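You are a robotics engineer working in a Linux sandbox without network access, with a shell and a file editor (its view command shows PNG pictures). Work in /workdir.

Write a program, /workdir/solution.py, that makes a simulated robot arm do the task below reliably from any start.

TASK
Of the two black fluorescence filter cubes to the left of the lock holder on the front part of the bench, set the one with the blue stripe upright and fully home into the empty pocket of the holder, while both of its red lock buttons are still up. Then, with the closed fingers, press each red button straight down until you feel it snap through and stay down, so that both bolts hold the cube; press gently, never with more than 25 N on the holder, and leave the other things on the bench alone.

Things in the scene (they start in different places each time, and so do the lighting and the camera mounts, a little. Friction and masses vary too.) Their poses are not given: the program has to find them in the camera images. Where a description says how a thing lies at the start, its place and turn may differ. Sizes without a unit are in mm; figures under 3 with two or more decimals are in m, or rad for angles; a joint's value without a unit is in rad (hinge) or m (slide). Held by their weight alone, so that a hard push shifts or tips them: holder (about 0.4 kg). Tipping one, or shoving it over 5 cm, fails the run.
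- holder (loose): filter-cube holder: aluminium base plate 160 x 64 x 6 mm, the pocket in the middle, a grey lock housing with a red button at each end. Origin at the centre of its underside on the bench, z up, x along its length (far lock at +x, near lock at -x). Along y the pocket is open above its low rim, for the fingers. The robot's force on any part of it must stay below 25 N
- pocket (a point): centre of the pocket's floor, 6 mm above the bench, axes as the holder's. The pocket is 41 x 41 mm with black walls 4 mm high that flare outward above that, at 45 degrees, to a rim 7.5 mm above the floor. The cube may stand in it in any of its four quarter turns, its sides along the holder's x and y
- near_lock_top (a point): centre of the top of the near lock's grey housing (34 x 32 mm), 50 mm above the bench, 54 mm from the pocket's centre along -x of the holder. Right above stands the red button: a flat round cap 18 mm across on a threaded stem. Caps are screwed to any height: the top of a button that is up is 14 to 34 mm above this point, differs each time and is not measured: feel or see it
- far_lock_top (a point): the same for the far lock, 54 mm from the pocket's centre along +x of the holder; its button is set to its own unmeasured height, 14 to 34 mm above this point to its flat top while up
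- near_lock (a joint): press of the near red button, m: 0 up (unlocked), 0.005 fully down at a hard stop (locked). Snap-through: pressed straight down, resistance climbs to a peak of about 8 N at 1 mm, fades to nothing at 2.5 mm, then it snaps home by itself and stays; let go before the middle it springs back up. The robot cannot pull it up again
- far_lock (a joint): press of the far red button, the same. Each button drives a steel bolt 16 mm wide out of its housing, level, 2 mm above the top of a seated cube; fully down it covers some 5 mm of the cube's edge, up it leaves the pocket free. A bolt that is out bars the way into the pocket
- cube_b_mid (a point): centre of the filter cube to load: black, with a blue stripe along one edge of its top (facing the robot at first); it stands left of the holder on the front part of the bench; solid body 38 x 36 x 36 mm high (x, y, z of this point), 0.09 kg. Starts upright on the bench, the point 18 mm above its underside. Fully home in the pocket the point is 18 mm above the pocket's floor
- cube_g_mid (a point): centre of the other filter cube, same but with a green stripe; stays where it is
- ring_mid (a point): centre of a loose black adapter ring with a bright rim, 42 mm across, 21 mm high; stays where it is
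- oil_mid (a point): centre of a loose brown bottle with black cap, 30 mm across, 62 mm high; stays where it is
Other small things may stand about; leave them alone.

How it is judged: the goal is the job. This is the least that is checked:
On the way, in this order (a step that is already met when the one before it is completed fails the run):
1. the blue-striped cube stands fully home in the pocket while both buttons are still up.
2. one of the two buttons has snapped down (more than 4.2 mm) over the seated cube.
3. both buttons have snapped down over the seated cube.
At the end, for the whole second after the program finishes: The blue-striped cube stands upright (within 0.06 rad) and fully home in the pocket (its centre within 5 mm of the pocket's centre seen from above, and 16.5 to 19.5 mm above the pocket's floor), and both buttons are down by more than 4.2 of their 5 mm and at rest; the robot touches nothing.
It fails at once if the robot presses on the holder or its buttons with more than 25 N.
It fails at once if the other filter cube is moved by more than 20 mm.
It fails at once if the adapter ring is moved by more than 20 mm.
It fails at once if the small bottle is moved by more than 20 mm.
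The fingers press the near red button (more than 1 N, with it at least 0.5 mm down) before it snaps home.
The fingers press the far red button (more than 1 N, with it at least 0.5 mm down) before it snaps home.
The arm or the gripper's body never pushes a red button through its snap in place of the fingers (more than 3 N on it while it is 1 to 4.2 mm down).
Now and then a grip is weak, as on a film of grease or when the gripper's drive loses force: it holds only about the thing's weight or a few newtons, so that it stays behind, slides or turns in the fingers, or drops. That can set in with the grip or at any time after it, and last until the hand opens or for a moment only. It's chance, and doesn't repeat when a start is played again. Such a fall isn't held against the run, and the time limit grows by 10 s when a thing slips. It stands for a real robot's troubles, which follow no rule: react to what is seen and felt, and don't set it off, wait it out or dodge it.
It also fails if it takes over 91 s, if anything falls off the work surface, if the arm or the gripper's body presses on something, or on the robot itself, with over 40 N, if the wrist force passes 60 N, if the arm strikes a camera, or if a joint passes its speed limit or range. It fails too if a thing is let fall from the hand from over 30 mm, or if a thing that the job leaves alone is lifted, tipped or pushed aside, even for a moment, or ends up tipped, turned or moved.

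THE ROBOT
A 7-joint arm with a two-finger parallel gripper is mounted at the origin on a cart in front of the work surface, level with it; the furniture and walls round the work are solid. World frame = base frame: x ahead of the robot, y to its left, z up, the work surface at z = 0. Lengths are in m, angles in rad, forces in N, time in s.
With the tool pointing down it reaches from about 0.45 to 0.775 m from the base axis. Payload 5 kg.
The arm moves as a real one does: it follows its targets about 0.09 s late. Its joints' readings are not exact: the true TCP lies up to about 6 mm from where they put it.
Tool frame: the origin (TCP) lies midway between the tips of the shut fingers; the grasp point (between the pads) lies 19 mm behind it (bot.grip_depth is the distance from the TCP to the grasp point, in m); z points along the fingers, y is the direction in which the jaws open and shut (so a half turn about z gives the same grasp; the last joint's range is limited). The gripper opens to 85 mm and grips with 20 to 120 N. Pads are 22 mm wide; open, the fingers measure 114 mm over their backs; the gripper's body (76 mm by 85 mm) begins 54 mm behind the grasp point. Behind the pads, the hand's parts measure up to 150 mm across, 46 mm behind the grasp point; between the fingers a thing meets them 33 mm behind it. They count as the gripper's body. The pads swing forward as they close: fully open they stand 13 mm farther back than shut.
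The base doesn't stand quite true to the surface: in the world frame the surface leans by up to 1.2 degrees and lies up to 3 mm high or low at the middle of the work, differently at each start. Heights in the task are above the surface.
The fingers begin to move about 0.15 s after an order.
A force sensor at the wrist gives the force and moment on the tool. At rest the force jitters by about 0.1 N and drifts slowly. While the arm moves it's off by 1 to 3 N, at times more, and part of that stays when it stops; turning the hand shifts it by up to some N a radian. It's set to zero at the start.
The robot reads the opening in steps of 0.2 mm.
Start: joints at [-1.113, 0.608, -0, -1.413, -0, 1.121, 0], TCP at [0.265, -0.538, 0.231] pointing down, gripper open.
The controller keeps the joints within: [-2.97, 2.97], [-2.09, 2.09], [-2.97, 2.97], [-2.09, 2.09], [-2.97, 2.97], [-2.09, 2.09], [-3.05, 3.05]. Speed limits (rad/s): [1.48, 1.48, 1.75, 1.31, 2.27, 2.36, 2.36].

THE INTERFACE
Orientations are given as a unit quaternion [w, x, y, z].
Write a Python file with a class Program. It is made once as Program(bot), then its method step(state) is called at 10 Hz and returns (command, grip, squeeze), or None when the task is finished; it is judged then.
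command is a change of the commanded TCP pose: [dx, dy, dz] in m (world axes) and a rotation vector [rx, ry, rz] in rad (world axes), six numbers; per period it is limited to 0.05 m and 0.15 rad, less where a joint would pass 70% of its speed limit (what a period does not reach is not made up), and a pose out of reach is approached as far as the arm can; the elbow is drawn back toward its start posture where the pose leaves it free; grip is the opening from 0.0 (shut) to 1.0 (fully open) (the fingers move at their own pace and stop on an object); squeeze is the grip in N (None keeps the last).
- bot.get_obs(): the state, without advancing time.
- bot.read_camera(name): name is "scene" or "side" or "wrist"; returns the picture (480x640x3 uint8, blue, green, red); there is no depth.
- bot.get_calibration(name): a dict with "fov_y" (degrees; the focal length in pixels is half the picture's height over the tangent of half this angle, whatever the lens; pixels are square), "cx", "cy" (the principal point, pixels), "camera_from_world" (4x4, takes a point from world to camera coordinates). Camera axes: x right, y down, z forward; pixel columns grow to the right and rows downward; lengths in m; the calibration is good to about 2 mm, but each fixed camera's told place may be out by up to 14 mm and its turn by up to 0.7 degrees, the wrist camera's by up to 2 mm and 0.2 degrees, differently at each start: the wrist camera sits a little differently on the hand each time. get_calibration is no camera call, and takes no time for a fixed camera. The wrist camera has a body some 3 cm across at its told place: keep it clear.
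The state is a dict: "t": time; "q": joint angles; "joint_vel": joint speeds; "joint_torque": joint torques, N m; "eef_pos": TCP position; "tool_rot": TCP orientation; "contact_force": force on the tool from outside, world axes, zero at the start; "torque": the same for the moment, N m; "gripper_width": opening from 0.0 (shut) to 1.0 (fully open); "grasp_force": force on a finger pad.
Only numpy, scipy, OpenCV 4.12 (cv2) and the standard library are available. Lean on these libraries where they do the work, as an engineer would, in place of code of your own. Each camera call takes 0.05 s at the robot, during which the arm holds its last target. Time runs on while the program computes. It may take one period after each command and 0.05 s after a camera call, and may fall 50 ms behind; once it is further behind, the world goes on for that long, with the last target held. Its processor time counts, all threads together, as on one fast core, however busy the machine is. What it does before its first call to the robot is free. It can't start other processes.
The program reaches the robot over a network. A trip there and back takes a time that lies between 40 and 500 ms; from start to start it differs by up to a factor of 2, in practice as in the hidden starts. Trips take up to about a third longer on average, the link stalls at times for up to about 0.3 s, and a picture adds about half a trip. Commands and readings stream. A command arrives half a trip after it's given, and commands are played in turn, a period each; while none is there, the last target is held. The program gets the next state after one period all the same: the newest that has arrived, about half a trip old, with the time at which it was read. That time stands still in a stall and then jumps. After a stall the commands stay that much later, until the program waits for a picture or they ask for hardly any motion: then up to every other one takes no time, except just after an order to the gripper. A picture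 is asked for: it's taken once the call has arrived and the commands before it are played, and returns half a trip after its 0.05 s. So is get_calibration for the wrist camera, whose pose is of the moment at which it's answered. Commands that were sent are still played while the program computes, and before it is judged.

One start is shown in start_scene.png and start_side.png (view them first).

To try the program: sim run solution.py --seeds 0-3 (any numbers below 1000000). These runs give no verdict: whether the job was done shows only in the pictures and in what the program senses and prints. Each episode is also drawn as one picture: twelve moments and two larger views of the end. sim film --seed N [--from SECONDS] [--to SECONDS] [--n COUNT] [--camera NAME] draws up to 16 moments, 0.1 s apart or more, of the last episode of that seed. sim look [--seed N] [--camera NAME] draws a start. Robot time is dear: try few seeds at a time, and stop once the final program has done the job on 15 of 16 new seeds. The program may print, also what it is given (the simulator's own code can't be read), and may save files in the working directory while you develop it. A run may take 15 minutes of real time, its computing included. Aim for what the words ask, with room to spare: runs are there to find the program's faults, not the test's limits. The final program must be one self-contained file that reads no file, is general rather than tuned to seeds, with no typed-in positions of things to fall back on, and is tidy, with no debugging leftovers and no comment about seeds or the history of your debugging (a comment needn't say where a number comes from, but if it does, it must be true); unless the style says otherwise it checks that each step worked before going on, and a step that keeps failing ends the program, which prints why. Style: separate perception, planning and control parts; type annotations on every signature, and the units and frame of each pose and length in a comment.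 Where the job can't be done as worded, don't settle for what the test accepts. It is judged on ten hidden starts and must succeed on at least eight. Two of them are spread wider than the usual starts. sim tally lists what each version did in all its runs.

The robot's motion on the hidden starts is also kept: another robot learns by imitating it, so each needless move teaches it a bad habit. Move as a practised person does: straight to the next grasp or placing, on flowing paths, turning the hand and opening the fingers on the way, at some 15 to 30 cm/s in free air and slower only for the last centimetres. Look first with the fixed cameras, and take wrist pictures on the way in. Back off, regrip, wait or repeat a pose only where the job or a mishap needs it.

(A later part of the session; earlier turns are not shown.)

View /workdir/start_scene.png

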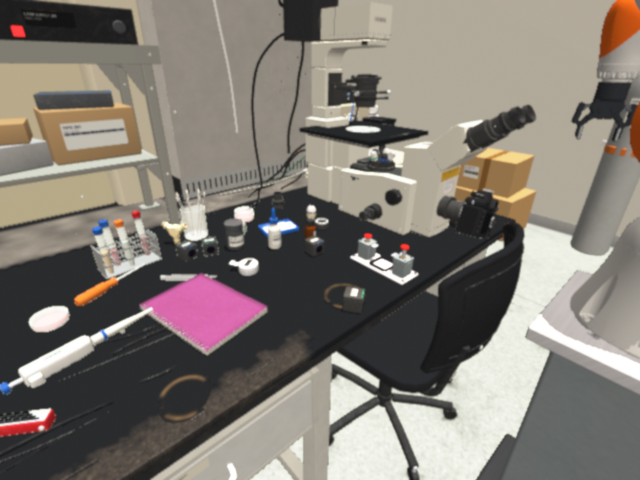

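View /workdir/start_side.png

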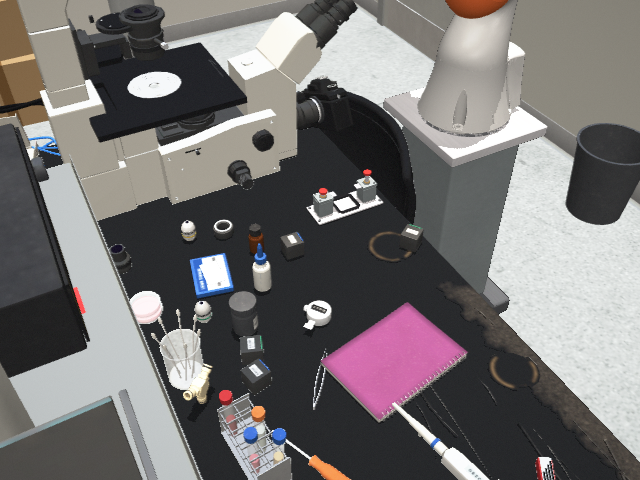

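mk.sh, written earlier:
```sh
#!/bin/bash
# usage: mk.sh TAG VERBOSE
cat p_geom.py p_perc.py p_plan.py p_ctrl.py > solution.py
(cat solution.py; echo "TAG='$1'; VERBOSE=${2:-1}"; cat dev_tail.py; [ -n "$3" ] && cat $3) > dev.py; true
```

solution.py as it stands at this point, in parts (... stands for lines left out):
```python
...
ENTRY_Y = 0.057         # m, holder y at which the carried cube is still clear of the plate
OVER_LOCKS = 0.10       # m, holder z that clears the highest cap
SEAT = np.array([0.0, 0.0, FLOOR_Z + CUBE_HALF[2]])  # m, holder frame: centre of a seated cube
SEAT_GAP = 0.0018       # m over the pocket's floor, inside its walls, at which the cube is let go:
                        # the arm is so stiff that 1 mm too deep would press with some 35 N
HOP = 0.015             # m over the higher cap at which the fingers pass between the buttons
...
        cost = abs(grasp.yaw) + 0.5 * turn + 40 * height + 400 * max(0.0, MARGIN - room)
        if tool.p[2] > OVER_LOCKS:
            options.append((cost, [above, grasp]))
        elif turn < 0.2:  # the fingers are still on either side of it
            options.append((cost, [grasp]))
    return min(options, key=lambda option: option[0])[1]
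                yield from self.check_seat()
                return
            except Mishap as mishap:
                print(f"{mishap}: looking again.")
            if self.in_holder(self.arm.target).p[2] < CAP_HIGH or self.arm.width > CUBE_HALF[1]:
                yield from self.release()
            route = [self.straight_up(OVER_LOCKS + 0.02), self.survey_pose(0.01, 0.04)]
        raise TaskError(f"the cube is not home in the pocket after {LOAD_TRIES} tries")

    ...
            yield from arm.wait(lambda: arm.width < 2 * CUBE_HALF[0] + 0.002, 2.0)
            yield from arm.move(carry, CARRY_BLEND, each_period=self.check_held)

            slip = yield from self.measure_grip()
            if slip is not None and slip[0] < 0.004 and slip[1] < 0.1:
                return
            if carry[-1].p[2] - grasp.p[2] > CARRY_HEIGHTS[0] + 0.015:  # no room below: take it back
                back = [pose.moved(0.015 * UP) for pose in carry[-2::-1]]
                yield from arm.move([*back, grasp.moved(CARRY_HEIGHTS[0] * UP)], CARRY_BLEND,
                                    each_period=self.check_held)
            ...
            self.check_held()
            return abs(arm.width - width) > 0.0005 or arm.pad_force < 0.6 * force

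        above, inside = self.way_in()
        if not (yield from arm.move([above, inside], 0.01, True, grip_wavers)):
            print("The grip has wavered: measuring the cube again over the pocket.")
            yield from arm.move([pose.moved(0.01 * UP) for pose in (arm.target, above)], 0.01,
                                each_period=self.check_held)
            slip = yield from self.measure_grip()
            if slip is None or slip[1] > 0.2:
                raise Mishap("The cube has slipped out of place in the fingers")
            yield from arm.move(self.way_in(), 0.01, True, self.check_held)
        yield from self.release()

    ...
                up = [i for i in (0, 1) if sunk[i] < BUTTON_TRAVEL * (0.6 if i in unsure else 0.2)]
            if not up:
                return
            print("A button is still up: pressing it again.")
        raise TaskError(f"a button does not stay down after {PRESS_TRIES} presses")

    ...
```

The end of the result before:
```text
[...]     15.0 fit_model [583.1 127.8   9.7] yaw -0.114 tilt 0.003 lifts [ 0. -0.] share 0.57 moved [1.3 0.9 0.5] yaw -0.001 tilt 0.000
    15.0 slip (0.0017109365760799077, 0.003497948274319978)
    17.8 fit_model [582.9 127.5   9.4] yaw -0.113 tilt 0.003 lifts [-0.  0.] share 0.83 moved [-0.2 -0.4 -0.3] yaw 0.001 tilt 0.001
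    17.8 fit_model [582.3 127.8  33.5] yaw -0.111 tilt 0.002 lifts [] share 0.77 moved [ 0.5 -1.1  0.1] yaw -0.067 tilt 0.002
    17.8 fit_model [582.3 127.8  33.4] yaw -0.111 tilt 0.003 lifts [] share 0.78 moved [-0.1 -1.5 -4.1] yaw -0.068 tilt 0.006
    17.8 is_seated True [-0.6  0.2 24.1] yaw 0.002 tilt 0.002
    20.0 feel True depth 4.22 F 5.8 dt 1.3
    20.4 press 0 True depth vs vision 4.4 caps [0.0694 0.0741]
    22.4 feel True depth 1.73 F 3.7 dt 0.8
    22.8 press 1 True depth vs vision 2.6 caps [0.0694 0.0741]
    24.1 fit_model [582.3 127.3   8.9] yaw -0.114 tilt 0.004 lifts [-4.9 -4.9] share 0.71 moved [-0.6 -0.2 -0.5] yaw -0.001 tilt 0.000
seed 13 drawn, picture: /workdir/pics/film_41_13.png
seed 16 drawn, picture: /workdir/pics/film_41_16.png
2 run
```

```bash
cd /workdir; python3 - <<'E'
s=open('p_ctrl.py').read()
s=s.replace('''        above, inside = self.way_in()
        if not (yield from arm.move([above, inside], 0.01, True, grip_wavers)):''','''        if not (yield from arm.move(self.way_in(), 0.01, True, grip_wavers)):''')
s=s.replace('for pose in (arm.target, above)], 0.01,','for pose in (arm.target, self.way_in()[0])], 0.01,')
s=s.replace('print(f"{mishap}: looking again.")','print(f"{mishap}.")').replace('"A button is still up: pressing it again."','"A button is still up."')
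s=s.replace('''            if self.in_holder(self.arm.target).p[2] < CAP_HIGH or self.arm.width > CUBE_HALF[1]:
                yield from self.release()
''','''            if self.in_holder(self.arm.target).p[2] < CAP_HIGH:  # the fingers may still be on the cube
                yield from self.release()
''')
s=s.replace('''            slip = yield from self.measure_grip()
            if slip is None or slip[1] > 0.2:
                raise''','''            slip = yield from self.measure_grip()
            if slip is None or slip[1] > 0.2:
                low = self.holder.pose @ seating_pose(self.held, self.cube_lean).moved(0.025 * UP)
                yield from arm.move([low], gentle_end=True)
                raise''')
open('p_ctrl.py','w').write(s)
s=open('p_plan.py').read()
s=s.replace('SEAT_GAP = 0.0018 ','SEAT_GAP = 0.0022 ').replace('elif turn < 0.2:','elif turn < 0.5:')
open('p_plan.py','w').write(s)
E
./mk.sh g 0; awk 'length>112{print FILENAME": "FNR": "length}' solution.py; python3 -m pyflakes solution.py 2>&1 | head; wc -l solution.py; sed -n 1,330p solution.py
```

```bash
cd /workdir; sed -n '/^# Planning/,$p' solution.py | head -420
```

```text
solution.py: 874: 115
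solution.py: 905: 114
solution.py:21:1: 'scipy.spatial.transform.Slerp' imported but unused
1337 solution.py
"""Load the blue-striped filter cube into the lock holder and press both lock buttons.

Units are m, rad, N and s throughout.  Frames:
  world   the robot's base frame
  tool    origin at the TCP, z along the fingers, y along the jaws' travel
  holder  origin under the pocket on the bench, x along the plate, z up; as the holder
          stands flat, its plane z = 0 is also the bench
  cube    origin at its centre, z up, the stripe along the -x edge of the top
The file has four parts: geometry, perception, planning and control.
"""
from __future__ import annotations

import itertools
from dataclasses import dataclass, replace
from typing import Any, Callable, Generator, Iterator, Sequence, TypeVar

import cv2
import numpy as np
from scipy.ndimage import gaussian_filter1d
from scipy.optimize import least_squares
from scipy.spatial.transform import Rotation, Slerp

Array = np.ndarray

# ======================================================================================
# Geometry
# ======================================================================================

UP = np.array([0.0, 0.0, 1.0])
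CUBE_HALF = np.array([0.019, 0.018, 0.018])      # m, cube frame
CUBE_TOP = 2 * CUBE_HALF[2]                      # m above its underside
LABEL_HALF = (0.00585, 0.01185)                  # m, cube x and y
STRIPE_X, STRIPE_HALF = -0.0175, (0.001, 0.0139)  # m, cube frame
PLATE_HALF = np.array([0.080, 0.032, 0.003])     # m, holder frame
FLOOR_Z, WALL_Z, RIM_Z = 0.006, 0.010, 0.0135    # m, holder z of the pocket's parts
POCKET_HALF, RIM_HALF = 0.0206, 0.0274           # m, holder x and y: inside and outside
RIM_EDGE_Z = 0.0105                              # m, holder z of the rim's outermost edge
LOCK_X = (-0.054, 0.054)                         # m, holder x of the near and the far lock
COLLAR_RADIUS, COLLAR_Z, COLLAR_THICKNESS = 0.0066, 0.0524, 0.0024  # m; z in the holder frame
CAP_RADIUS, CAP_THICKNESS = 0.00865, 0.0048      # m, as the cap shows in pictures
CAP_LOW, CAP_HIGH = 0.064, 0.084                 # m, holder z: range of a raised cap's top
BUTTON_TRAVEL = 0.005                            # m
MAX_OPENING = 0.085                              # m


@dataclass(frozen=True)
class Pose:
    """A child frame in a parent frame: origin `p` (m, parent) and rotation matrix `r`."""
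    p: Array
    r: Array

    @staticmethod
    def at(p: Sequence[float] | Array, yaw: float = 0.0) -> Pose:
        """Upright frame at `p` (m), turned by `yaw` (rad) about the parent's z."""
        return Pose(np.array(p, float), Rotation.from_rotvec(yaw * UP).as_matrix())

    def __matmul__(self, child: Pose) -> Pose:
        return Pose(self.apply(child.p), self.r @ child.r)

    def apply(self, points: Sequence[float] | Array) -> Array:
        """Points (m) from the child frame into the parent frame."""
        return np.asarray(points) @ self.r.T + self.p

    def inv(self) -> Pose:
        return Pose(-self.p @ self.r, self.r.T)

    def moved(self, shift: Sequence[float] | Array) -> Pose:
        """The same frame shifted by `shift` (m, parent axes)."""
        return Pose(self.p + shift, self.r)

    def nudged(self, twist: Array) -> Pose:
        """Shifted (m) and turned (rotation vector, rad) by `twist`, in its own axes."""
        return Pose(self.apply(twist[:3]), self.r @ cv2.Rodrigues(twist[3:])[0])

    @property
    def yaw(self) -> float:
        """Heading of the x axis in the parent frame, rad."""
        return float(np.arctan2(self.r[1, 0], self.r[0, 0]))

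    @property
    def tilt(self) -> float:
        """Angle between the z axis and the parent's z axis, rad."""
        return float(np.arccos(np.clip(self.r[2, 2], -1.0, 1.0)))


POINTING_DOWN = Pose(np.zeros(3), np.diag([1.0, -1.0, -1.0]))  # tool in an upright frame


def turn_between(a: Pose, b: Pose) -> Array:
    """Rotation vector (rad, parent axes) that turns `a` into `b`."""
    return Rotation.from_matrix(b.r @ a.r.T).as_rotvec()


@dataclass(frozen=True)
class Box:
    """A solid box: the pose of its centre and its half sizes (m, own axes)."""
    pose: Pose
    half: Array
    padding: float = 0.0  # m, added all round in distances; makes a ball of a point

    @staticmethod
    def at(centre: Sequence[float] | Array, half: Sequence[float] | Array) -> Box:
        return Box(Pose.at(centre), np.array(half, float))

    def placed(self, frame: Pose) -> Box:
        """The same box in the parent of `frame`."""
        return replace(self, pose=frame @ self.pose)

    def grown(self, margin: float) -> Box:
        """The box larger by `margin` (m) on every side."""
        return replace(self, half=self.half + margin)

    def points(self, spacing: float = 0.012) -> Array:
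        """A lattice that fills the box, at most `spacing` (m) apart; m, parent frame."""
        axes = [np.linspace(-half, half, int(2 * half / spacing) + 2) for half in self.half]
        return self.pose.apply(np.stack(np.meshgrid(*axes), axis=-1).reshape(-1, 3))

    def distance(self, points: Array) -> Array:
        """Signed distance (m) from the box to points (m, parent frame)."""
        beyond = np.abs(self.pose.inv().apply(points)) - self.half
        return np.linalg.norm(beyond.clip(0), axis=-1) + beyond.max(axis=-1).clip(None, 0) - self.padding

    def hides(self, eye: Array, points: Array) -> Array:
        """Which points the box hides from `eye` (all m, parent frame)."""
        local = self.pose.inv()
        start = local.apply(eye)
        rays = local.apply(points) - start + 1e-12
        low, high = (-self.half - start) / rays, (self.half - start) / rays
        enter, leave = np.minimum(low, high).max(axis=1), np.maximum(low, high).min(axis=1)
        return (enter < leave) & (enter < 1) & (leave > 0)


def finger_boxes(opening: float) -> list[Box]:
    """Pads and outer finger links (tool frame) with the jaws `opening` (m) apart."""
    return [box for side in (-1, 1) for box in (
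        Box.at((0, side * (opening / 2 + 0.0065), -0.019), (0.011, 0.0065, 0.019)),
        Box.at((0, side * (opening / 2 + 0.013), -0.048), (0.019, 0.016, 0.010)))]


def hand_boxes(opening: float) -> list[Box]:
    """Fingers, knuckles and body (tool frame) with the jaws `opening` (m) apart."""
    return [*finger_boxes(opening), Box.at((0, 0, -0.080), (0.019, 0.064 + 0.13 * opening, 0.022)),
            Box.at((0, 0, -0.125), (0.038, 0.043, 0.052))]


def wrist_boxes(camera: Array) -> list[Box]:
    """The arm's last two links and the camera at `camera` (m), as balls; tool frame."""
    return [Box(Pose.at(centre), np.zeros(3), radius)
            for centre, radius in ((-0.219 * UP, 0.06), (-0.30 * UP, 0.08), (camera, 0.024))]


def lock_boxes(cap_tops: Sequence[float] | Array) -> list[Box]:
    """Housings, withdrawn bolts and buttons (holder frame) for cap tops at `cap_tops` (m)."""
    boxes = []
    for x, top in zip(LOCK_X, cap_tops):
        boxes += [Box.at((x, 0, 0.028), (0.017, 0.016, 0.022)),
                  Box.at((np.sign(x) * 0.031, 0, 0.046), (0.006, 0.008, 0.002)),
                  Box.at((x, 0, top - 0.007), (CAP_RADIUS, CAP_RADIUS, 0.007))]
    return boxes


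@dataclass(frozen=True)
class Holder:
    """The holder's pose (world) and the heights of its near and far cap (m, holder z)."""
    pose: Pose
    cap_tops: Array

    def boxes(self) -> list[Box]:
        """Its solid parts, holder frame."""
        return [Box.at(PLATE_HALF * UP, PLATE_HALF),
                Box.at(RIM_Z / 2 * UP, (RIM_HALF, RIM_HALF, RIM_Z / 2)), *lock_boxes(self.cap_tops)]


# ======================================================================================
# Perception
# ======================================================================================

# Colour channels, as weights on (blue, green, red).
GREY = np.array([1.0, 1.0, 1.0]) / 3
WARM_GREY = np.array([-0.5, 0.5, 1.0])
REDNESS = np.array([-0.5, -0.5, 1.0])
BLUENESS = np.array([1.0, -0.5, -0.5])
YELLOWNESS = np.array([-1.0, 1.0, 0.0])
GREENNESS = np.array([-0.5, 1.0, -0.5])

# The front part of the bench, within the arm's reach (m, world).
FRONT_X, FRONT_Y, FRONT_REACH = (0.36, 0.78), (0.0, 0.66), 0.82


@dataclass(frozen=True)
class View:
    """A picture with the camera that took it."""
    image: Array                 # float32; blue, green, red
    matrix: Array                # pinhole matrix, pixels
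    pose: Pose                   # camera in world
    hand: tuple[Box, ...] = ()   # parts of the hand that block the view, world

    def project(self, points: Array) -> Array:
        """Pixels of points (m, world)."""
        rays = (points - self.pose.p) @ self.pose.r @ self.matrix.T
        return rays[..., :2] / rays[..., 2:]

    def ray(self, pixel: Array) -> Array:
        """Unit direction (world) through a pixel."""
        ray = self.pose.r @ np.linalg.solve(self.matrix, np.append(pixel, 1.0))
        return ray / np.linalg.norm(ray)

    def on_plane(self, pixel: Array, plane: Pose) -> Array:
        """Where a pixel's ray meets the xy plane of `plane` (world); m, world."""
        ray, normal = self.ray(pixel), plane.r[:, 2]
        return self.pose.p + ray * ((plane.p - self.pose.p) @ normal) / (ray @ normal)

    def sample(self, pixels: Array) -> Array:
        """Colours at a two-dimensional array of pixels."""
        return cv2.remap(self.image, pixels.astype(np.float32), None, cv2.INTER_LINEAR,
                         borderMode=cv2.BORDER_REPLICATE)

    def sees(self, points: Array, blockers: Sequence[Box] = (), border: float = 4.0) -> Array:
        """Which points (m, world) are in the picture, `border` pixels in, and not hidden."""
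        pixels = self.project(points)
        size = np.array(self.image.shape[1::-1])
        seen = np.all((pixels > border) & (pixels < size - 1 - border), axis=1)
        for box in (*self.hand, *blockers):
            seen &= ~box.hides(self.pose.p, points)
        return seen

    def pixels_per_metre(self, point: Array) -> float:
        """Scale of the picture at a point (m, world)."""
        return float(self.matrix[0, 0] / ((point - self.pose.p) @ self.pose.r[:, 2]))


def pinhole(calibration: dict[str, Any]) -> tuple[Array, Pose]:
    """Pinhole matrix (pixels) and camera pose (world) from a calibration record."""
    focal = 240 / np.tan(np.radians(calibration["fov_y"]) / 2)
    matrix = np.array([[focal, 0, calibration["cx"]], [0, focal, calibration["cy"]], [0, 0, 1]])
    from_world = np.array(calibration["camera_from_world"])
    return matrix, Pose(from_world[:3, 3], from_world[:3, :3]).inv()


def on_front_of_bench(point: Array) -> bool:
    """Whether a point (m, world) lies over the reachable front part of the bench."""
    return bool(FRONT_X[0] < point[0] < FRONT_X[1] and FRONT_Y[0] < point[1] < FRONT_Y[1]
                and np.hypot(*point[:2]) < FRONT_REACH)


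def blobs(view: View, mask: Array, plane: Pose, areas: tuple[float, float]) -> list[Array]:
    """Centres (m, world, on `plane`) of the mask's blobs whose apparent area (m^2) fits."""
    _, _, stats, centres = cv2.connectedComponentsWithStats(mask.astype(np.uint8))
    found = []
    for pixels, centre in zip(stats[1:, cv2.CC_STAT_AREA], centres[1:]):
        if pixels < 2 or view.ray(centre)[2] > -0.1:
            continue
        point = view.on_plane(centre, plane)
        if on_front_of_bench(point) and areas[0] < pixels / view.pixels_per_metre(point) ** 2 < areas[1]:
            found.append(point)
    return found


def spot_caps(view: View) -> Array | None:
    """The near and the far red cap (m, world), taken to be at their middle height."""
    blue, green, red = cv2.split(view.image)
    mask = (red > 70) & (red > 2.2 * green) & (red > 2.2 * blue) & (green < blue + 0.14 * red)
    caps = blobs(view, mask, Pose.at((CAP_LOW + CAP_HIGH) / 2 * UP), (60e-6, 600e-6))
    pairs = [(abs(np.linalg.norm(a - b) - 2 * LOCK_X[1]), a, b)
             for a, b in itertools.permutations(caps, 2) if a[0] < b[0]]
    error, near, far = min(pairs, key=lambda pair: pair[0], default=(np.inf, None, None))
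    return np.array([near, far]) if error < 0.05 else None


def spot_cubes(view: View, stripe_colour: Array, bench: Pose) -> list[tuple[float, Pose]]:
    """Score and pose (world) of cubes on `bench` with such a stripe beside a white label."""
    colour = view.image @ stripe_colour.astype(np.float32)
    mask = (colour > 14) & (colour > 0.2 * cv2.cvtColor(view.image, cv2.COLOR_BGR2GRAY))
    # Probes on the top face (m, cube axes, from the stripe's centre).
    along = np.linspace(-0.010, 0.010, 5)
    stripe = [(0.0, y) for y in along]
    label = [(x - STRIPE_X, y) for x in (-0.003, 0.003) for y in along]
    dark = [(x - STRIPE_X, y) for x in (-0.012, 0.013) for y in along]
    probes = np.pad(np.array(stripe + label + dark), ((0, 0), (0, 1)))
    turns = bench.r @ Rotation.from_rotvec(np.outer(np.radians(np.arange(0, 360, 4)), UP)).as_matrix()
    found = []
    for centre in blobs(view, mask, bench.moved(CUBE_TOP * UP), (10e-6, 330e-6)):
        seen = view.sample(view.project(centre + probes @ turns.transpose(0, 2, 1)))
        tint = np.mean(seen[:, :5] @ stripe_colour, axis=1)
        white = np.median(seen[:, 5:15].min(axis=2), axis=1)
        black = np.quantile(seen[:, 15:].max(axis=2), 0.75, axis=1)
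        scores = np.maximum(tint, 0) * (white - black) / (white + black + 1)
        best = int(np.argmax(scores))
        if scores[best] > 1.5:
            middle = centre - turns[best] @ (STRIPE_X, 0, CUBE_HALF[2])
            found.append((float(scores[best]), Pose(middle, turns[best])))
    return sorted(found, key=lambda item: -item[0])


def fuse(views: Sequence[View], points: Sequence[Array]) -> Array:
    """The point (m, world) at the height of `points` nearest to all the views' rays to them."""
    rays = [view.ray(view.project(point)) for view, point in zip(views, points)]
    weights = [(np.eye(3) - np.outer(ray, ray))[:2, :2] for ray in rays]
    xy = np.linalg.solve(sum(weights), sum(w @ point[:2] for w, point in zip(weights, points)))
    return np.append(xy, points[0][2])


def holder_under(caps: Array) -> Pose:
    """Holder pose (world) under the near and the far cap (m, world)."""
    span = caps[1] - caps[0]
    return Pose.at(caps.mean(axis=0) * (1, 1, 0), np.arctan2(span[1], span[0]))


def rough_holder(views: Sequence[View]) -> Pose | None:
    """Holder pose (world) from the fixed cameras, to some 2 cm."""
    seen = [(view, caps) for view in views if (caps := spot_caps(view)) is not None]
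    if not seen:
        return None
    cameras = [view for view, _ in seen]
    return holder_under(np.array([fuse(cameras, [caps[i] for _, caps in seen]) for i in (0, 1)]))


def rough_cube(views: Sequence[View], stripe_colour: Array, bench: Pose) -> Pose | None:
    """Pose (world) of the cube on `bench` with such a stripe from the fixed cameras, to some 2 cm."""
    seen = [(score, view, pose) for view in views
            for score, pose in spot_cubes(view, stripe_colour, bench)]
    groups = [(one,) for one in seen]
    groups += [(a, b) for a, b in itertools.combinations(seen, 2)
               if a[1] is not b[1] and np.linalg.norm(a[2].p - b[2].p) < 0.09]
    if not groups:
        return None
    scores, cameras, poses = zip(*max(groups, key=lambda g: len(g) * sum(one[0] for one in g)))
    return Pose(fuse(cameras, [pose.p for pose in poses]), poses[int(np.argmax(scores))].r)
```

```text
# Planning
# ======================================================================================

PERIOD = 0.1            # s between commands
CRUISE = 0.28           # m/s in free air
CLOSING_IN = 0.06       # m/s over the last stretch before a grasp or a touch
LAST_STRETCH = 0.012    # m
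ACCELERATION = 0.6      # m/s^2
ELBOW_SPEED = 0.72      # rad/s, well below where the controller cuts a move short
TURN_LEVER = 0.22       # m of path that a turn of 1 rad counts for

# The way from the start posture over the microscope: bearings (rad) about the base's axis,
# distance from that axis and height of the TCP (m, world).
PASS_BEARINGS, PASS_RADIUS, PASS_HEIGHT = (-0.6, 0.08), 0.55, 0.36
CLEAR_OF_MICROSCOPE_Y = 0.2  # m, world: the hand may stand at any height left of this

# The side of the microscope, which is part of the room, that faces the work: centres and
# half sizes (m; world x and y, z above the bench).  Its stage overhangs the bench.
MICROSCOPE = (Box.at((0.733, 0.070, 0.247), (0.100, 0.010, 0.011)),    # stage's edge
              Box.at((0.643, 0.010, 0.247), (0.010, 0.060, 0.011)),    # stage's front
              Box.at((0.670, -0.013, 0.075), (0.135, 0.005, 0.075)),   # body
              Box.at((0.585, 0.005, 0.105), (0.022, 0.014, 0.022)),    # side knob
              Box.at((0.648, 0.030, 0.038), (0.016, 0.038, 0.018)),    # focus knob
              Box.at((0.490, -0.035, 0.225), (0.060, 0.010, 0.080)),   # head
              Box.at((0.370, -0.045, 0.325), (0.060, 0.015, 0.045)))   # eyepieces
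MICROSCOPE_MARGIN = 0.012  # m
LEANS = np.arange(0, 0.25, 0.04)  # rad that the hand may lean away from it with the cube

APPROACH_OPENING, RELEASE_OPENING = 0.058, 0.050  # m
GRASP_HEIGHTS = (0.015, 0.020)  # m, TCP above the cube's underside: usual, and beside the rim
CARRY_BLEND = 0.03      # m over which the corners of the carry are rounded
CARRY_HEIGHTS = (0.026, 0.053, 0.08)  # m, cube's underside: over the rim, a cube, the bottle
ENTRY_Y = 0.057         # m, holder y at which the carried cube is still clear of the plate
OVER_LOCKS = 0.10       # m, holder z that clears the highest cap
SEAT = np.array([0.0, 0.0, FLOOR_Z + CUBE_HALF[2]])  # m, holder frame: centre of a seated cube
SEAT_GAP = 0.0022       # m over the pocket's floor, inside its walls, at which the cube is let go:
                        # the arm is so stiff that 1 mm too deep would press with some 35 N
HOP = 0.015             # m over the higher cap at which the fingers pass between the buttons
CHECK_HEIGHT = 0.028    # m over the near cap from which the camera sees past the fingers
WITHDRAWN = (-0.035, 0.07, 0.15)  # m, holder frame: the TCP at the end, both caps in sight
MARGIN = 0.006          # m, wanted between the hand and anything else

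Option = TypeVar("Option")


class TaskError(Exception):
    """The job cannot be completed; the message says why."""


def sweep(waypoints: Sequence[Pose], blend: float) -> Array:
    """Path through poses (any one frame) with its corners rounded over up to `blend` (m).

    Rows are 1 mm apart: position (m), then the turn from the first pose times TURN_LEVER.
    """
    knots = np.array([np.append(w.p, TURN_LEVER * turn_between(waypoints[0], w)) for w in waypoints])
    knots = knots[np.append(True, np.linalg.norm(np.diff(knots, axis=0), axis=1) > 1e-4)]
    if len(knots) == 1:
        return knots
    legs = np.diff(knots, axis=0)
    lengths = np.linalg.norm(legs, axis=1)
    shares = np.full(len(legs), 0.5)
    shares[[0, -1]] = 0.7
    cuts = legs * np.minimum(shares, blend / lengths)[:, None]
    u = np.linspace(0, 1, 60)[:, None]
    curve = np.vstack([knots[0], *(knot - (1 - u) ** 2 * arriving + u ** 2 * leaving for knot, arriving, leaving
                                   in zip(knots[1:-1], cuts, cuts[1:])), knots[-1]])
    travelled = np.append(0, np.cumsum(np.linalg.norm(np.diff(curve, axis=0), axis=1)))
    marks = np.linspace(0, travelled[-1], int(travelled[-1] / 0.001) + 3)
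    return np.column_stack([np.interp(marks, travelled, column) for column in curve.T])


def poses_along(rows: Array, first: Pose) -> list[Pose]:
    """Rows of a swept path as poses, in the frame of its first pose."""
    turns = Rotation.from_rotvec(rows[:, 3:] / TURN_LEVER).as_matrix()
    return [Pose(row[:3], turn @ first.r) for row, turn in zip(rows, turns)]


def elbow_angle(positions: Array) -> Array:
    """Bend of the elbow (rad) with the tool pointing down at `positions` (m, world)."""
    shoulder_z, upper_arm, forearm, wrist_to_tcp = 0.36, 0.42, 0.40, 0.30  # m
    span = np.sum((positions + (wrist_to_tcp - shoulder_z) * UP) ** 2, axis=1)
    return np.arccos(np.clip((span - upper_arm ** 2 - forearm ** 2) / (2 * upper_arm * forearm), -1, 0.99))


def trajectory(waypoints: Sequence[Pose], blend: float, gentle_end: bool) -> list[Pose]:
    """One tool pose per period along the rounded path, from rest to rest (all world)."""
    rows = sweep(waypoints, blend)
    if len(rows) == 1:
        return []
    step = np.linalg.norm(rows[1] - rows[0])
    marks = step * np.arange(len(rows))
    bend = np.linalg.norm(np.gradient(np.gradient(rows, step, axis=0), step, axis=0), axis=1)
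    elbow_rate = np.abs(np.gradient(elbow_angle(rows[:, :3]), step))
    # Limits on the square of the speed: in bends, for the elbow, and at both ends.
    limit = np.minimum(ACCELERATION / gaussian_filter1d(bend, 2).clip(1e-6),
                       np.minimum(CRUISE, ELBOW_SPEED / elbow_rate.clip(1e-6)) ** 2)
    if gentle_end:
        limit = np.where(marks > marks[-1] - LAST_STRETCH, np.minimum(limit, CLOSING_IN ** 2), limit)
    limit[[0, -1]] = 0
    ramp = 2 * ACCELERATION * marks
    speed = np.sqrt(np.minimum(np.minimum.accumulate(limit - ramp) + ramp,
                               np.minimum.accumulate((limit + ramp)[::-1])[::-1] - ramp).clip(0))
    times = np.append(0, np.cumsum(2 * step / (speed[1:] + speed[:-1])))
    ticks = np.linspace(0, times[-1], int(np.ceil(times[-1] / PERIOD)) + 1)[1:]
    return poses_along(np.column_stack([np.interp(ticks, times, column) for column in rows.T]), waypoints[0])


def clearance(tools: Sequence[Pose], boxes: Sequence[Box], obstacles: Array) -> float:
    """Least distance (m) of `boxes` (tool frame) at any of `tools` from obstacle points.

    Tools and obstacles share a frame; distances beyond 3 cm are not told apart.
    """
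    points = np.vstack([tool.inv().apply(obstacles) for tool in tools])
    points = points[np.all(np.abs(points[:, :2]) < (0.13, 0.11), axis=1)]
    return float(min(box.distance(points).min(initial=0.03) for box in boxes))


def plan_pass(goal: Pose) -> list[Pose]:
    """Tool poses (world) that lead from the start posture over the microscope to `goal`."""
    return [Pose.at((PASS_RADIUS * np.cos(bearing), PASS_RADIUS * np.sin(bearing), PASS_HEIGHT),
                    bearing + share * goal.yaw) @ POINTING_DOWN
            for bearing, share in zip(PASS_BEARINGS, (0.0, 0.5))] + [goal]


def plan_survey(matrix: Array, mount: Pose, holder: Pose, cube: Array,
                holder_doubt: float, cube_doubt: float) -> Pose:
    """Lowest tool pose (world) from which the wrist camera sees the holder and the cube.

    `mount` is the camera in the tool frame; `holder` (world) and `cube` (m, world) may be
    out by their doubts (m).
    """
    flat = np.array([1.0, 1.0, 0.0])
    parts = [Box.at(PLATE_HALF * UP, PLATE_HALF + holder_doubt * flat).placed(holder),
             Box.at(CAP_HIGH * UP, (LOCK_X[1], 0, 0) + (CAP_RADIUS + holder_doubt) * flat).placed(holder),
             Box.at(cube, CUBE_HALF + cube_doubt * flat)]
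    targets = np.vstack([part.points(1.0) for part in parts])
    offsets = np.stack(np.meshgrid(np.arange(-0.12, 0.06, 0.01), np.arange(-0.08, 0.08, 0.01), 0), -1)
    places = (holder.p + cube) / 2 * flat + offsets.reshape(-1, 3)
    places[:, 1] = np.maximum(places[:, 1], CLEAR_OF_MICROSCOPE_Y)
    places = places[np.abs(np.linalg.norm(places, axis=1) - 0.6) < 0.13]  # well within reach
    for height in np.arange(0.16, PASS_HEIGHT, 0.025):
        for yaw in (0.0, -0.3, 0.3):
            tool = Pose.at(height * UP, yaw) @ POINTING_DOWN
            rays = (tool @ mount).inv().apply(targets - places[:, None]) @ matrix.T
            pixels = rays[..., :2] / rays[..., 2:]
            room = np.minimum(pixels, (640, 320) - pixels).min(axis=(1, 2))  # the fingers are below
            best = tool.moved(places[room.argmax()])
            if room.max() > 0:
                return best
    return best


def plan_grasp(tool: Pose, cube: Pose, obstacles: Array) -> list[Pose]:
    """Tool poses that lead from `tool` to a grasp of the cube (all holder frame, m).

    Of the cube's four sides it takes the one with room for the fingers and least turning.
    """
    options = []
    for quarter, height in itertools.product(range(4), GRASP_HEIGHTS):
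        grasp = cube @ Pose.at((height - CUBE_HALF[2]) * UP, quarter * np.pi / 2) @ POINTING_DOWN
        if abs(grasp.yaw) > 2.0:
            continue
        above = grasp.moved(-0.075 * grasp.r[:, 2])
        room = clearance([grasp, grasp.moved(0.02 * UP), above], hand_boxes(APPROACH_OPENING), obstacles)
        turn = np.linalg.norm(turn_between(tool, grasp))
        cost = abs(grasp.yaw) + 0.5 * turn + 40 * height + 400 * max(0.0, MARGIN - room)
        if tool.p[2] > OVER_LOCKS:
            options.append((cost, [above, grasp]))
        elif turn < 0.5:  # the fingers are still on either side of it
            options.append((cost, [grasp]))
    return min(options, key=lambda option: option[0])[1]


def leaning(point: Sequence[float] | Array, lean: float) -> Pose:
    """Frame at `point` (m, holder frame) whose z axis leans by `lean` (rad) toward holder +y."""
    return Pose(np.array(point, float), Rotation.from_rotvec((-lean, 0, 0)).as_matrix())


def seating_pose(held: Pose, lean: float = 0.0) -> Pose:
    """Tool pose (holder frame) that seats a cube held at `held` (tool frame).

    With a `lean` (rad) the cube stands on its left lower edge, and settles when let go.
    """
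    quarter = np.round((POINTING_DOWN @ held).yaw / (np.pi / 2))
    edge = np.array([0.0, CUBE_HALF[1], FLOOR_Z])
    return leaning(edge, lean) @ Pose.at(SEAT - edge, quarter * np.pi / 2) @ held.inv()


def release_opening(lean: float) -> float:
    """Opening (m) with which fingers leaning by `lean` (rad) can rise clear of the cube."""
    return RELEASE_OPENING + 0.07 * lean


def microscope_points(holder: Pose) -> Array:
    """Points (m, holder frame) on the microscope, for a holder at `holder` (world)."""
    on_bench = Pose.at(holder.p * (1, 1, 0), holder.yaw)
    return on_bench.inv().apply(np.vstack([box.points(0.018) for box in MICROSCOPE]))


def least_awkward(options: Sequence[Option], route: Callable[[Option], list[Pose]], boxes: Sequence[Box],
                  holder: Pose) -> Option:
    """The first option that keeps `boxes` (tool frame) well off the microscope, else the roomiest.

    `route` gives the tool poses (holder frame) to pass for an option; `holder` is in the world.
    """
    points = microscope_points(holder)
    points = points[np.linalg.norm(points[:, :2], axis=1) < 0.22]
    rooms = []
    for option in options:
        poses = route(option)
        rooms.append(clearance(poses_along(sweep(poses, 0.005)[::-15], poses[0]), boxes, points))
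        if rooms[-1] > MICROSCOPE_MARGIN:
            return option
    if max(rooms) < -0.008:
        raise TaskError("the holder stands too near the microscope for the hand to reach it")
    return options[int(np.argmax(np.array(rooms) > max(rooms) - 0.002))]


def plan_seating_lean(holder: Pose, held: Pose, camera: Array) -> float:
    """Lean (rad) for seating a cube at `held` (tool frame) in a holder at `holder` (world).

    `camera` is the wrist camera's place (m, tool frame).
    """

    def route(lean: float) -> list[Pose]:
        return [seating_pose(held, lean).moved(rise * UP) for rise in (OVER_LOCKS - FLOOR_Z, SEAT_GAP)]

    return least_awkward(LEANS, route, hand_boxes(RELEASE_OPENING) + wrist_boxes(camera), holder)


def plan_press_hands(holder: Holder, camera: Array) -> tuple[Pose, Pose]:
    """Tool attitudes (holder frame) for the near and the far button; `camera` in m, tool frame.

    The hand points straight down unless it has to lean or turn away from the microscope.
    """
    boxes = hand_boxes(0.0) + wrist_boxes(camera)
    (near_x, far_x), (near_top, far_top) = LOCK_X, holder.cap_tops
    hop = holder.cap_tops.max() + HOP

    def near_route(hand: Pose) -> list[Pose]:
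        return [hand.moved(point) for point in (
            WITHDRAWN, (near_x, 0, near_top + CHECK_HEIGHT), (near_x, 0, near_top - BUTTON_TRAVEL))]

    def far_route(hand: Pose) -> list[Pose]:
        return [near.moved((near_x, 0, hop)), hand.moved((far_x, 0, hop)),
                hand.moved((far_x, 0, far_top - BUTTON_TRAVEL)), hand.moved((far_x, 0, hop)),
                near.moved(WITHDRAWN)]

    near = least_awkward([leaning((0, 0, 0), lean) @ POINTING_DOWN for lean in LEANS],
                         near_route, boxes, holder.pose)
    attitudes = sorted(itertools.product((0.08, 0.16, 0.24, 0.32), (0.0, 0.7), (0.0, 0.6, 1.2)),
                       key=lambda attitude: attitude[0] + 0.2 * attitude[2])
    options = [near]
    for lean, backward, turn in attitudes:
        toward = Pose.at((0, 0, 0), backward - holder.pose.yaw)
        options.append(toward @ leaning((0, 0, 0), lean) @ toward.inv() @ Pose.at((0, 0, 0), turn) @ POINTING_DOWN)
    return near, least_awkward(options, far_route, boxes, holder.pose)


def plan_carry(grasp: Pose, held: Pose, lean: float, holder: Holder, clutter: Array) -> list[Pose]:
    """Tool poses from `grasp` to where the cube waits to go in (holder frame, as `clutter`, m).

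    The cube (`held`, tool frame) goes as low as it can to the pocket's open side, round or
    over what is in the way; failing that it goes over the locks, leaning by `lean` (rad).
    """
    beside = seating_pose(held).moved((0, np.clip(grasp.p[1], -ENTRY_Y, ENTRY_Y), 0))
    boxes = [*hand_boxes(2 * CUBE_HALF[0]), Box(held, CUBE_HALF)]
    obstacles = np.vstack([clutter, *(box.points() for box in holder.boxes())])

    def at_height(pose: Pose, underside: float) -> Pose:
        """`pose` raised or lowered to hold the cube's underside at `underside` (m)."""
        return Pose(np.append(pose.p[:2], underside + CUBE_HALF[2] + held.p[2]), pose.r)

    low, middle, high = CARRY_HEIGHTS
    if abs(grasp.p[0]) < 0.012 and abs(grasp.p[1]) < ENTRY_Y + 0.01:  # already in the pocket's lane
        return [at_height(grasp, low), at_height(beside, low)]
    wanted = min(MARGIN, clearance([at_height(grasp, low)], boxes, obstacles) - 0.001)
    halfway = Pose((grasp.p + beside.p) / 2, cv2.Rodrigues(turn_between(grasp, beside) / 2)[0] @ grasp.r)
    across = np.cross(UP, beside.p - grasp.p)
    across /= np.linalg.norm(across)
    ways = ((low, 0), (low, 0.04), (low, -0.04), (middle, 0), (middle, 0.04), (middle, -0.04), (high, 0))
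    for entry_height in (low, middle):
        entry = at_height(beside, entry_height)
        if clearance([entry, entry.moved((0, -entry.p[1] / 2, 0))], boxes, clutter) < MARGIN:
            continue
        for height, swerve in (way for way in ways if way[0] >= entry_height):
            route = [at_height(pose, height) for pose in (grasp, halfway.moved(swerve * across), entry)] + [entry]
            path = poses_along(sweep([grasp, *route], CARRY_BLEND)[::-10], grasp)
            aloft = [pose for pose in path if np.linalg.norm(pose.p[:2] - grasp.p[:2]) > 0.001]
            if clearance(aloft, boxes, obstacles) > wanted:
                return route
    return [at_height(grasp, OVER_LOCKS), seating_pose(held, lean).moved((OVER_LOCKS - FLOOR_Z) * UP)]


def height_above_support(cube: Pose) -> float:
    """How far (m) a cube at `cube` (holder frame) can sink before it may touch something."""
    points = Box(cube, CUBE_HALF).points(0.006)
    over_plate = np.all(np.abs(points[:, :2]) < PLATE_HALF[:2] + 0.002, axis=1)
    over_rim = np.all(np.abs(points[:, :2]) < RIM_HALF + 0.003, axis=1)
    return float(np.min(points[:, 2] - np.select([over_rim, over_plate], [RIM_Z, FLOOR_Z], 0.0)))


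def stood_on_bench(cube: Pose) -> Pose | None:
    """Where a cube let go just above `cube` comes to stand, if on the bench (holder frame)."""
    standing = Pose.at(np.append(cube.p[:2], CUBE_HALF[2]), cube.yaw)
    return standing if cube.tilt < 0.3 and height_above_support(standing) > -0.001 else None


def is_seated(cube: Pose) -> bool:
    """Whether a cube at `cube` (holder frame) stands home in the pocket."""
    offset = cube.p - SEAT
    askew = abs((cube.yaw + np.pi / 4) % (np.pi / 2) - np.pi / 4)
    return bool(np.abs(offset[:2]).max() < 0.004 and abs(offset[2]) < 0.003
                and cube.tilt < 0.06 and askew < 0.15)


# ======================================================================================
# Control
# ======================================================================================

Command = tuple[Array, float, float]   # pose change (m, rad; world), opening (0 to 1), grip (N)
Steps = Generator[Command, None, Any]

SQUEEZE = 40.0          # N
TOUCH_FORCE = 5.0       # N upward at the wrist that counts as a touch
PAD_TOUCH_FORCE = 1.0   # N on a pad of the shut fingers that counts as a touch
STOP_FORCE = 14.0       # N upward, more than a button resists before its hard stop
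FEEL_LEAD = 0.0016      # m: too short a way to pass a button's force peak unnoticed
TIP_HALF = 0.0065       # m, half the thickness of the shut fingertips
CAP_STANDOFF = 0.0025   # m above a cap at which feeling for it starts
PRESS_DEPTH = 0.003     # m beyond the first touch: past the snap, short of the hard stop
LOAD_TRIES, VIEW_TRIES, GRIP_TRIES, PRESS_TRIES = 4, 3, 3, 3


class Mishap(Exception):
    """A step went wrong in a way that a fresh look and another try can mend."""


class Arm:
    """Turns poses into the robot's commands, and takes its pictures."""

    def __init__(self, bot: Any, state: dict[str, Any]) -> None:
        self.bot = bot
        self.state = state
        self.target = self.tool        # commanded tool pose, world
        self.opening = MAX_OPENING     # commanded, m
        self.matrix, camera = pinhole(bot.get_calibration("wrist"))
        self.mount = self.tool.inv() @ camera  # wrist camera, tool frame

    @property
    def tool(self) -> Pose:
        """Latest reported tool pose, world."""
        return Pose(np.array(self.state["eef_pos"]),
                    Rotation.from_quat(np.roll(self.state["tool_rot"], -1)).as_matrix())

    @property
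    def width(self) -> float:
        """Latest reported opening, m."""
        return self.state["gripper_width"] * MAX_OPENING

    @property
    def lift_force(self) -> float:
        """Latest reported force on the tool along world z, N."""
        return float(self.state["contact_force"][2])

    @property
    def pad_force(self) -> float:
        """Latest reported force on a finger pad, N."""
        return float(self.state["grasp_force"])

    def command(self, pose: Pose) -> Command:
        """The command that makes `pose` (world) the tool's target."""
        change = np.append(pose.p - self.target.p, turn_between(self.target, pose))
        self.target = pose
        return change, self.opening / MAX_OPENING, SQUEEZE

    def move(self, route: Sequence[Pose], blend: float = 0.05, gentle_end: bool = False,
             each_period: Callable[[float], bool | None] = lambda left: None) -> Steps:
        """Flow through tool poses (world), rounding corners over `blend` (m).

        `each_period` is told the time left (s) before every command, and may return True
        to break off.  Returns whether the move was completed.
        """
        poses = trajectory([self.target, *route], blend, gentle_end)
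        for index, pose in enumerate(poses):
            if each_period((len(poses) - index) * PERIOD):
                return False
            yield self.command(pose)
        return True

    def wait(self, done: Callable[[], bool], timeout: float) -> Steps:
        """Hold the target until `done`, for at most `timeout` (s)."""
        for _ in range(round(timeout / PERIOD)):
            if done():
                return
            yield self.command(self.target)

    def feel(self, way: Array, reach: float, touching: Callable[[], bool]) -> Steps:
        """Creep along `way` (unit, world) for up to `reach` (m); returns whether it touched.

        The target never runs more than FEEL_LEAD ahead of the reported TCP, which bounds
        the overshoot however late the readings are.
        """
        start = self.target
        for _ in range(100):
            depth = (self.tool.p - start.p) @ way
            if depth > -0.003 and touching():
                return True
            if depth > reach - 0.0002:
                break
            aimed = (self.target.p - start.p) @ way
            wanted = min(depth + FEEL_LEAD, aimed + FEEL_LEAD / 2)
            yield self.command(start.moved(way * np.clip(wanted, aimed, reach)))
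        return False

    def fixed_views(self) -> list[View]:
        """Pictures from the two fixed cameras."""
        return [View(self.bot.read_camera(name).astype(np.float32), *pinhole(self.bot.get_calibration(name)))
                for name in ("side", "scene")]
```

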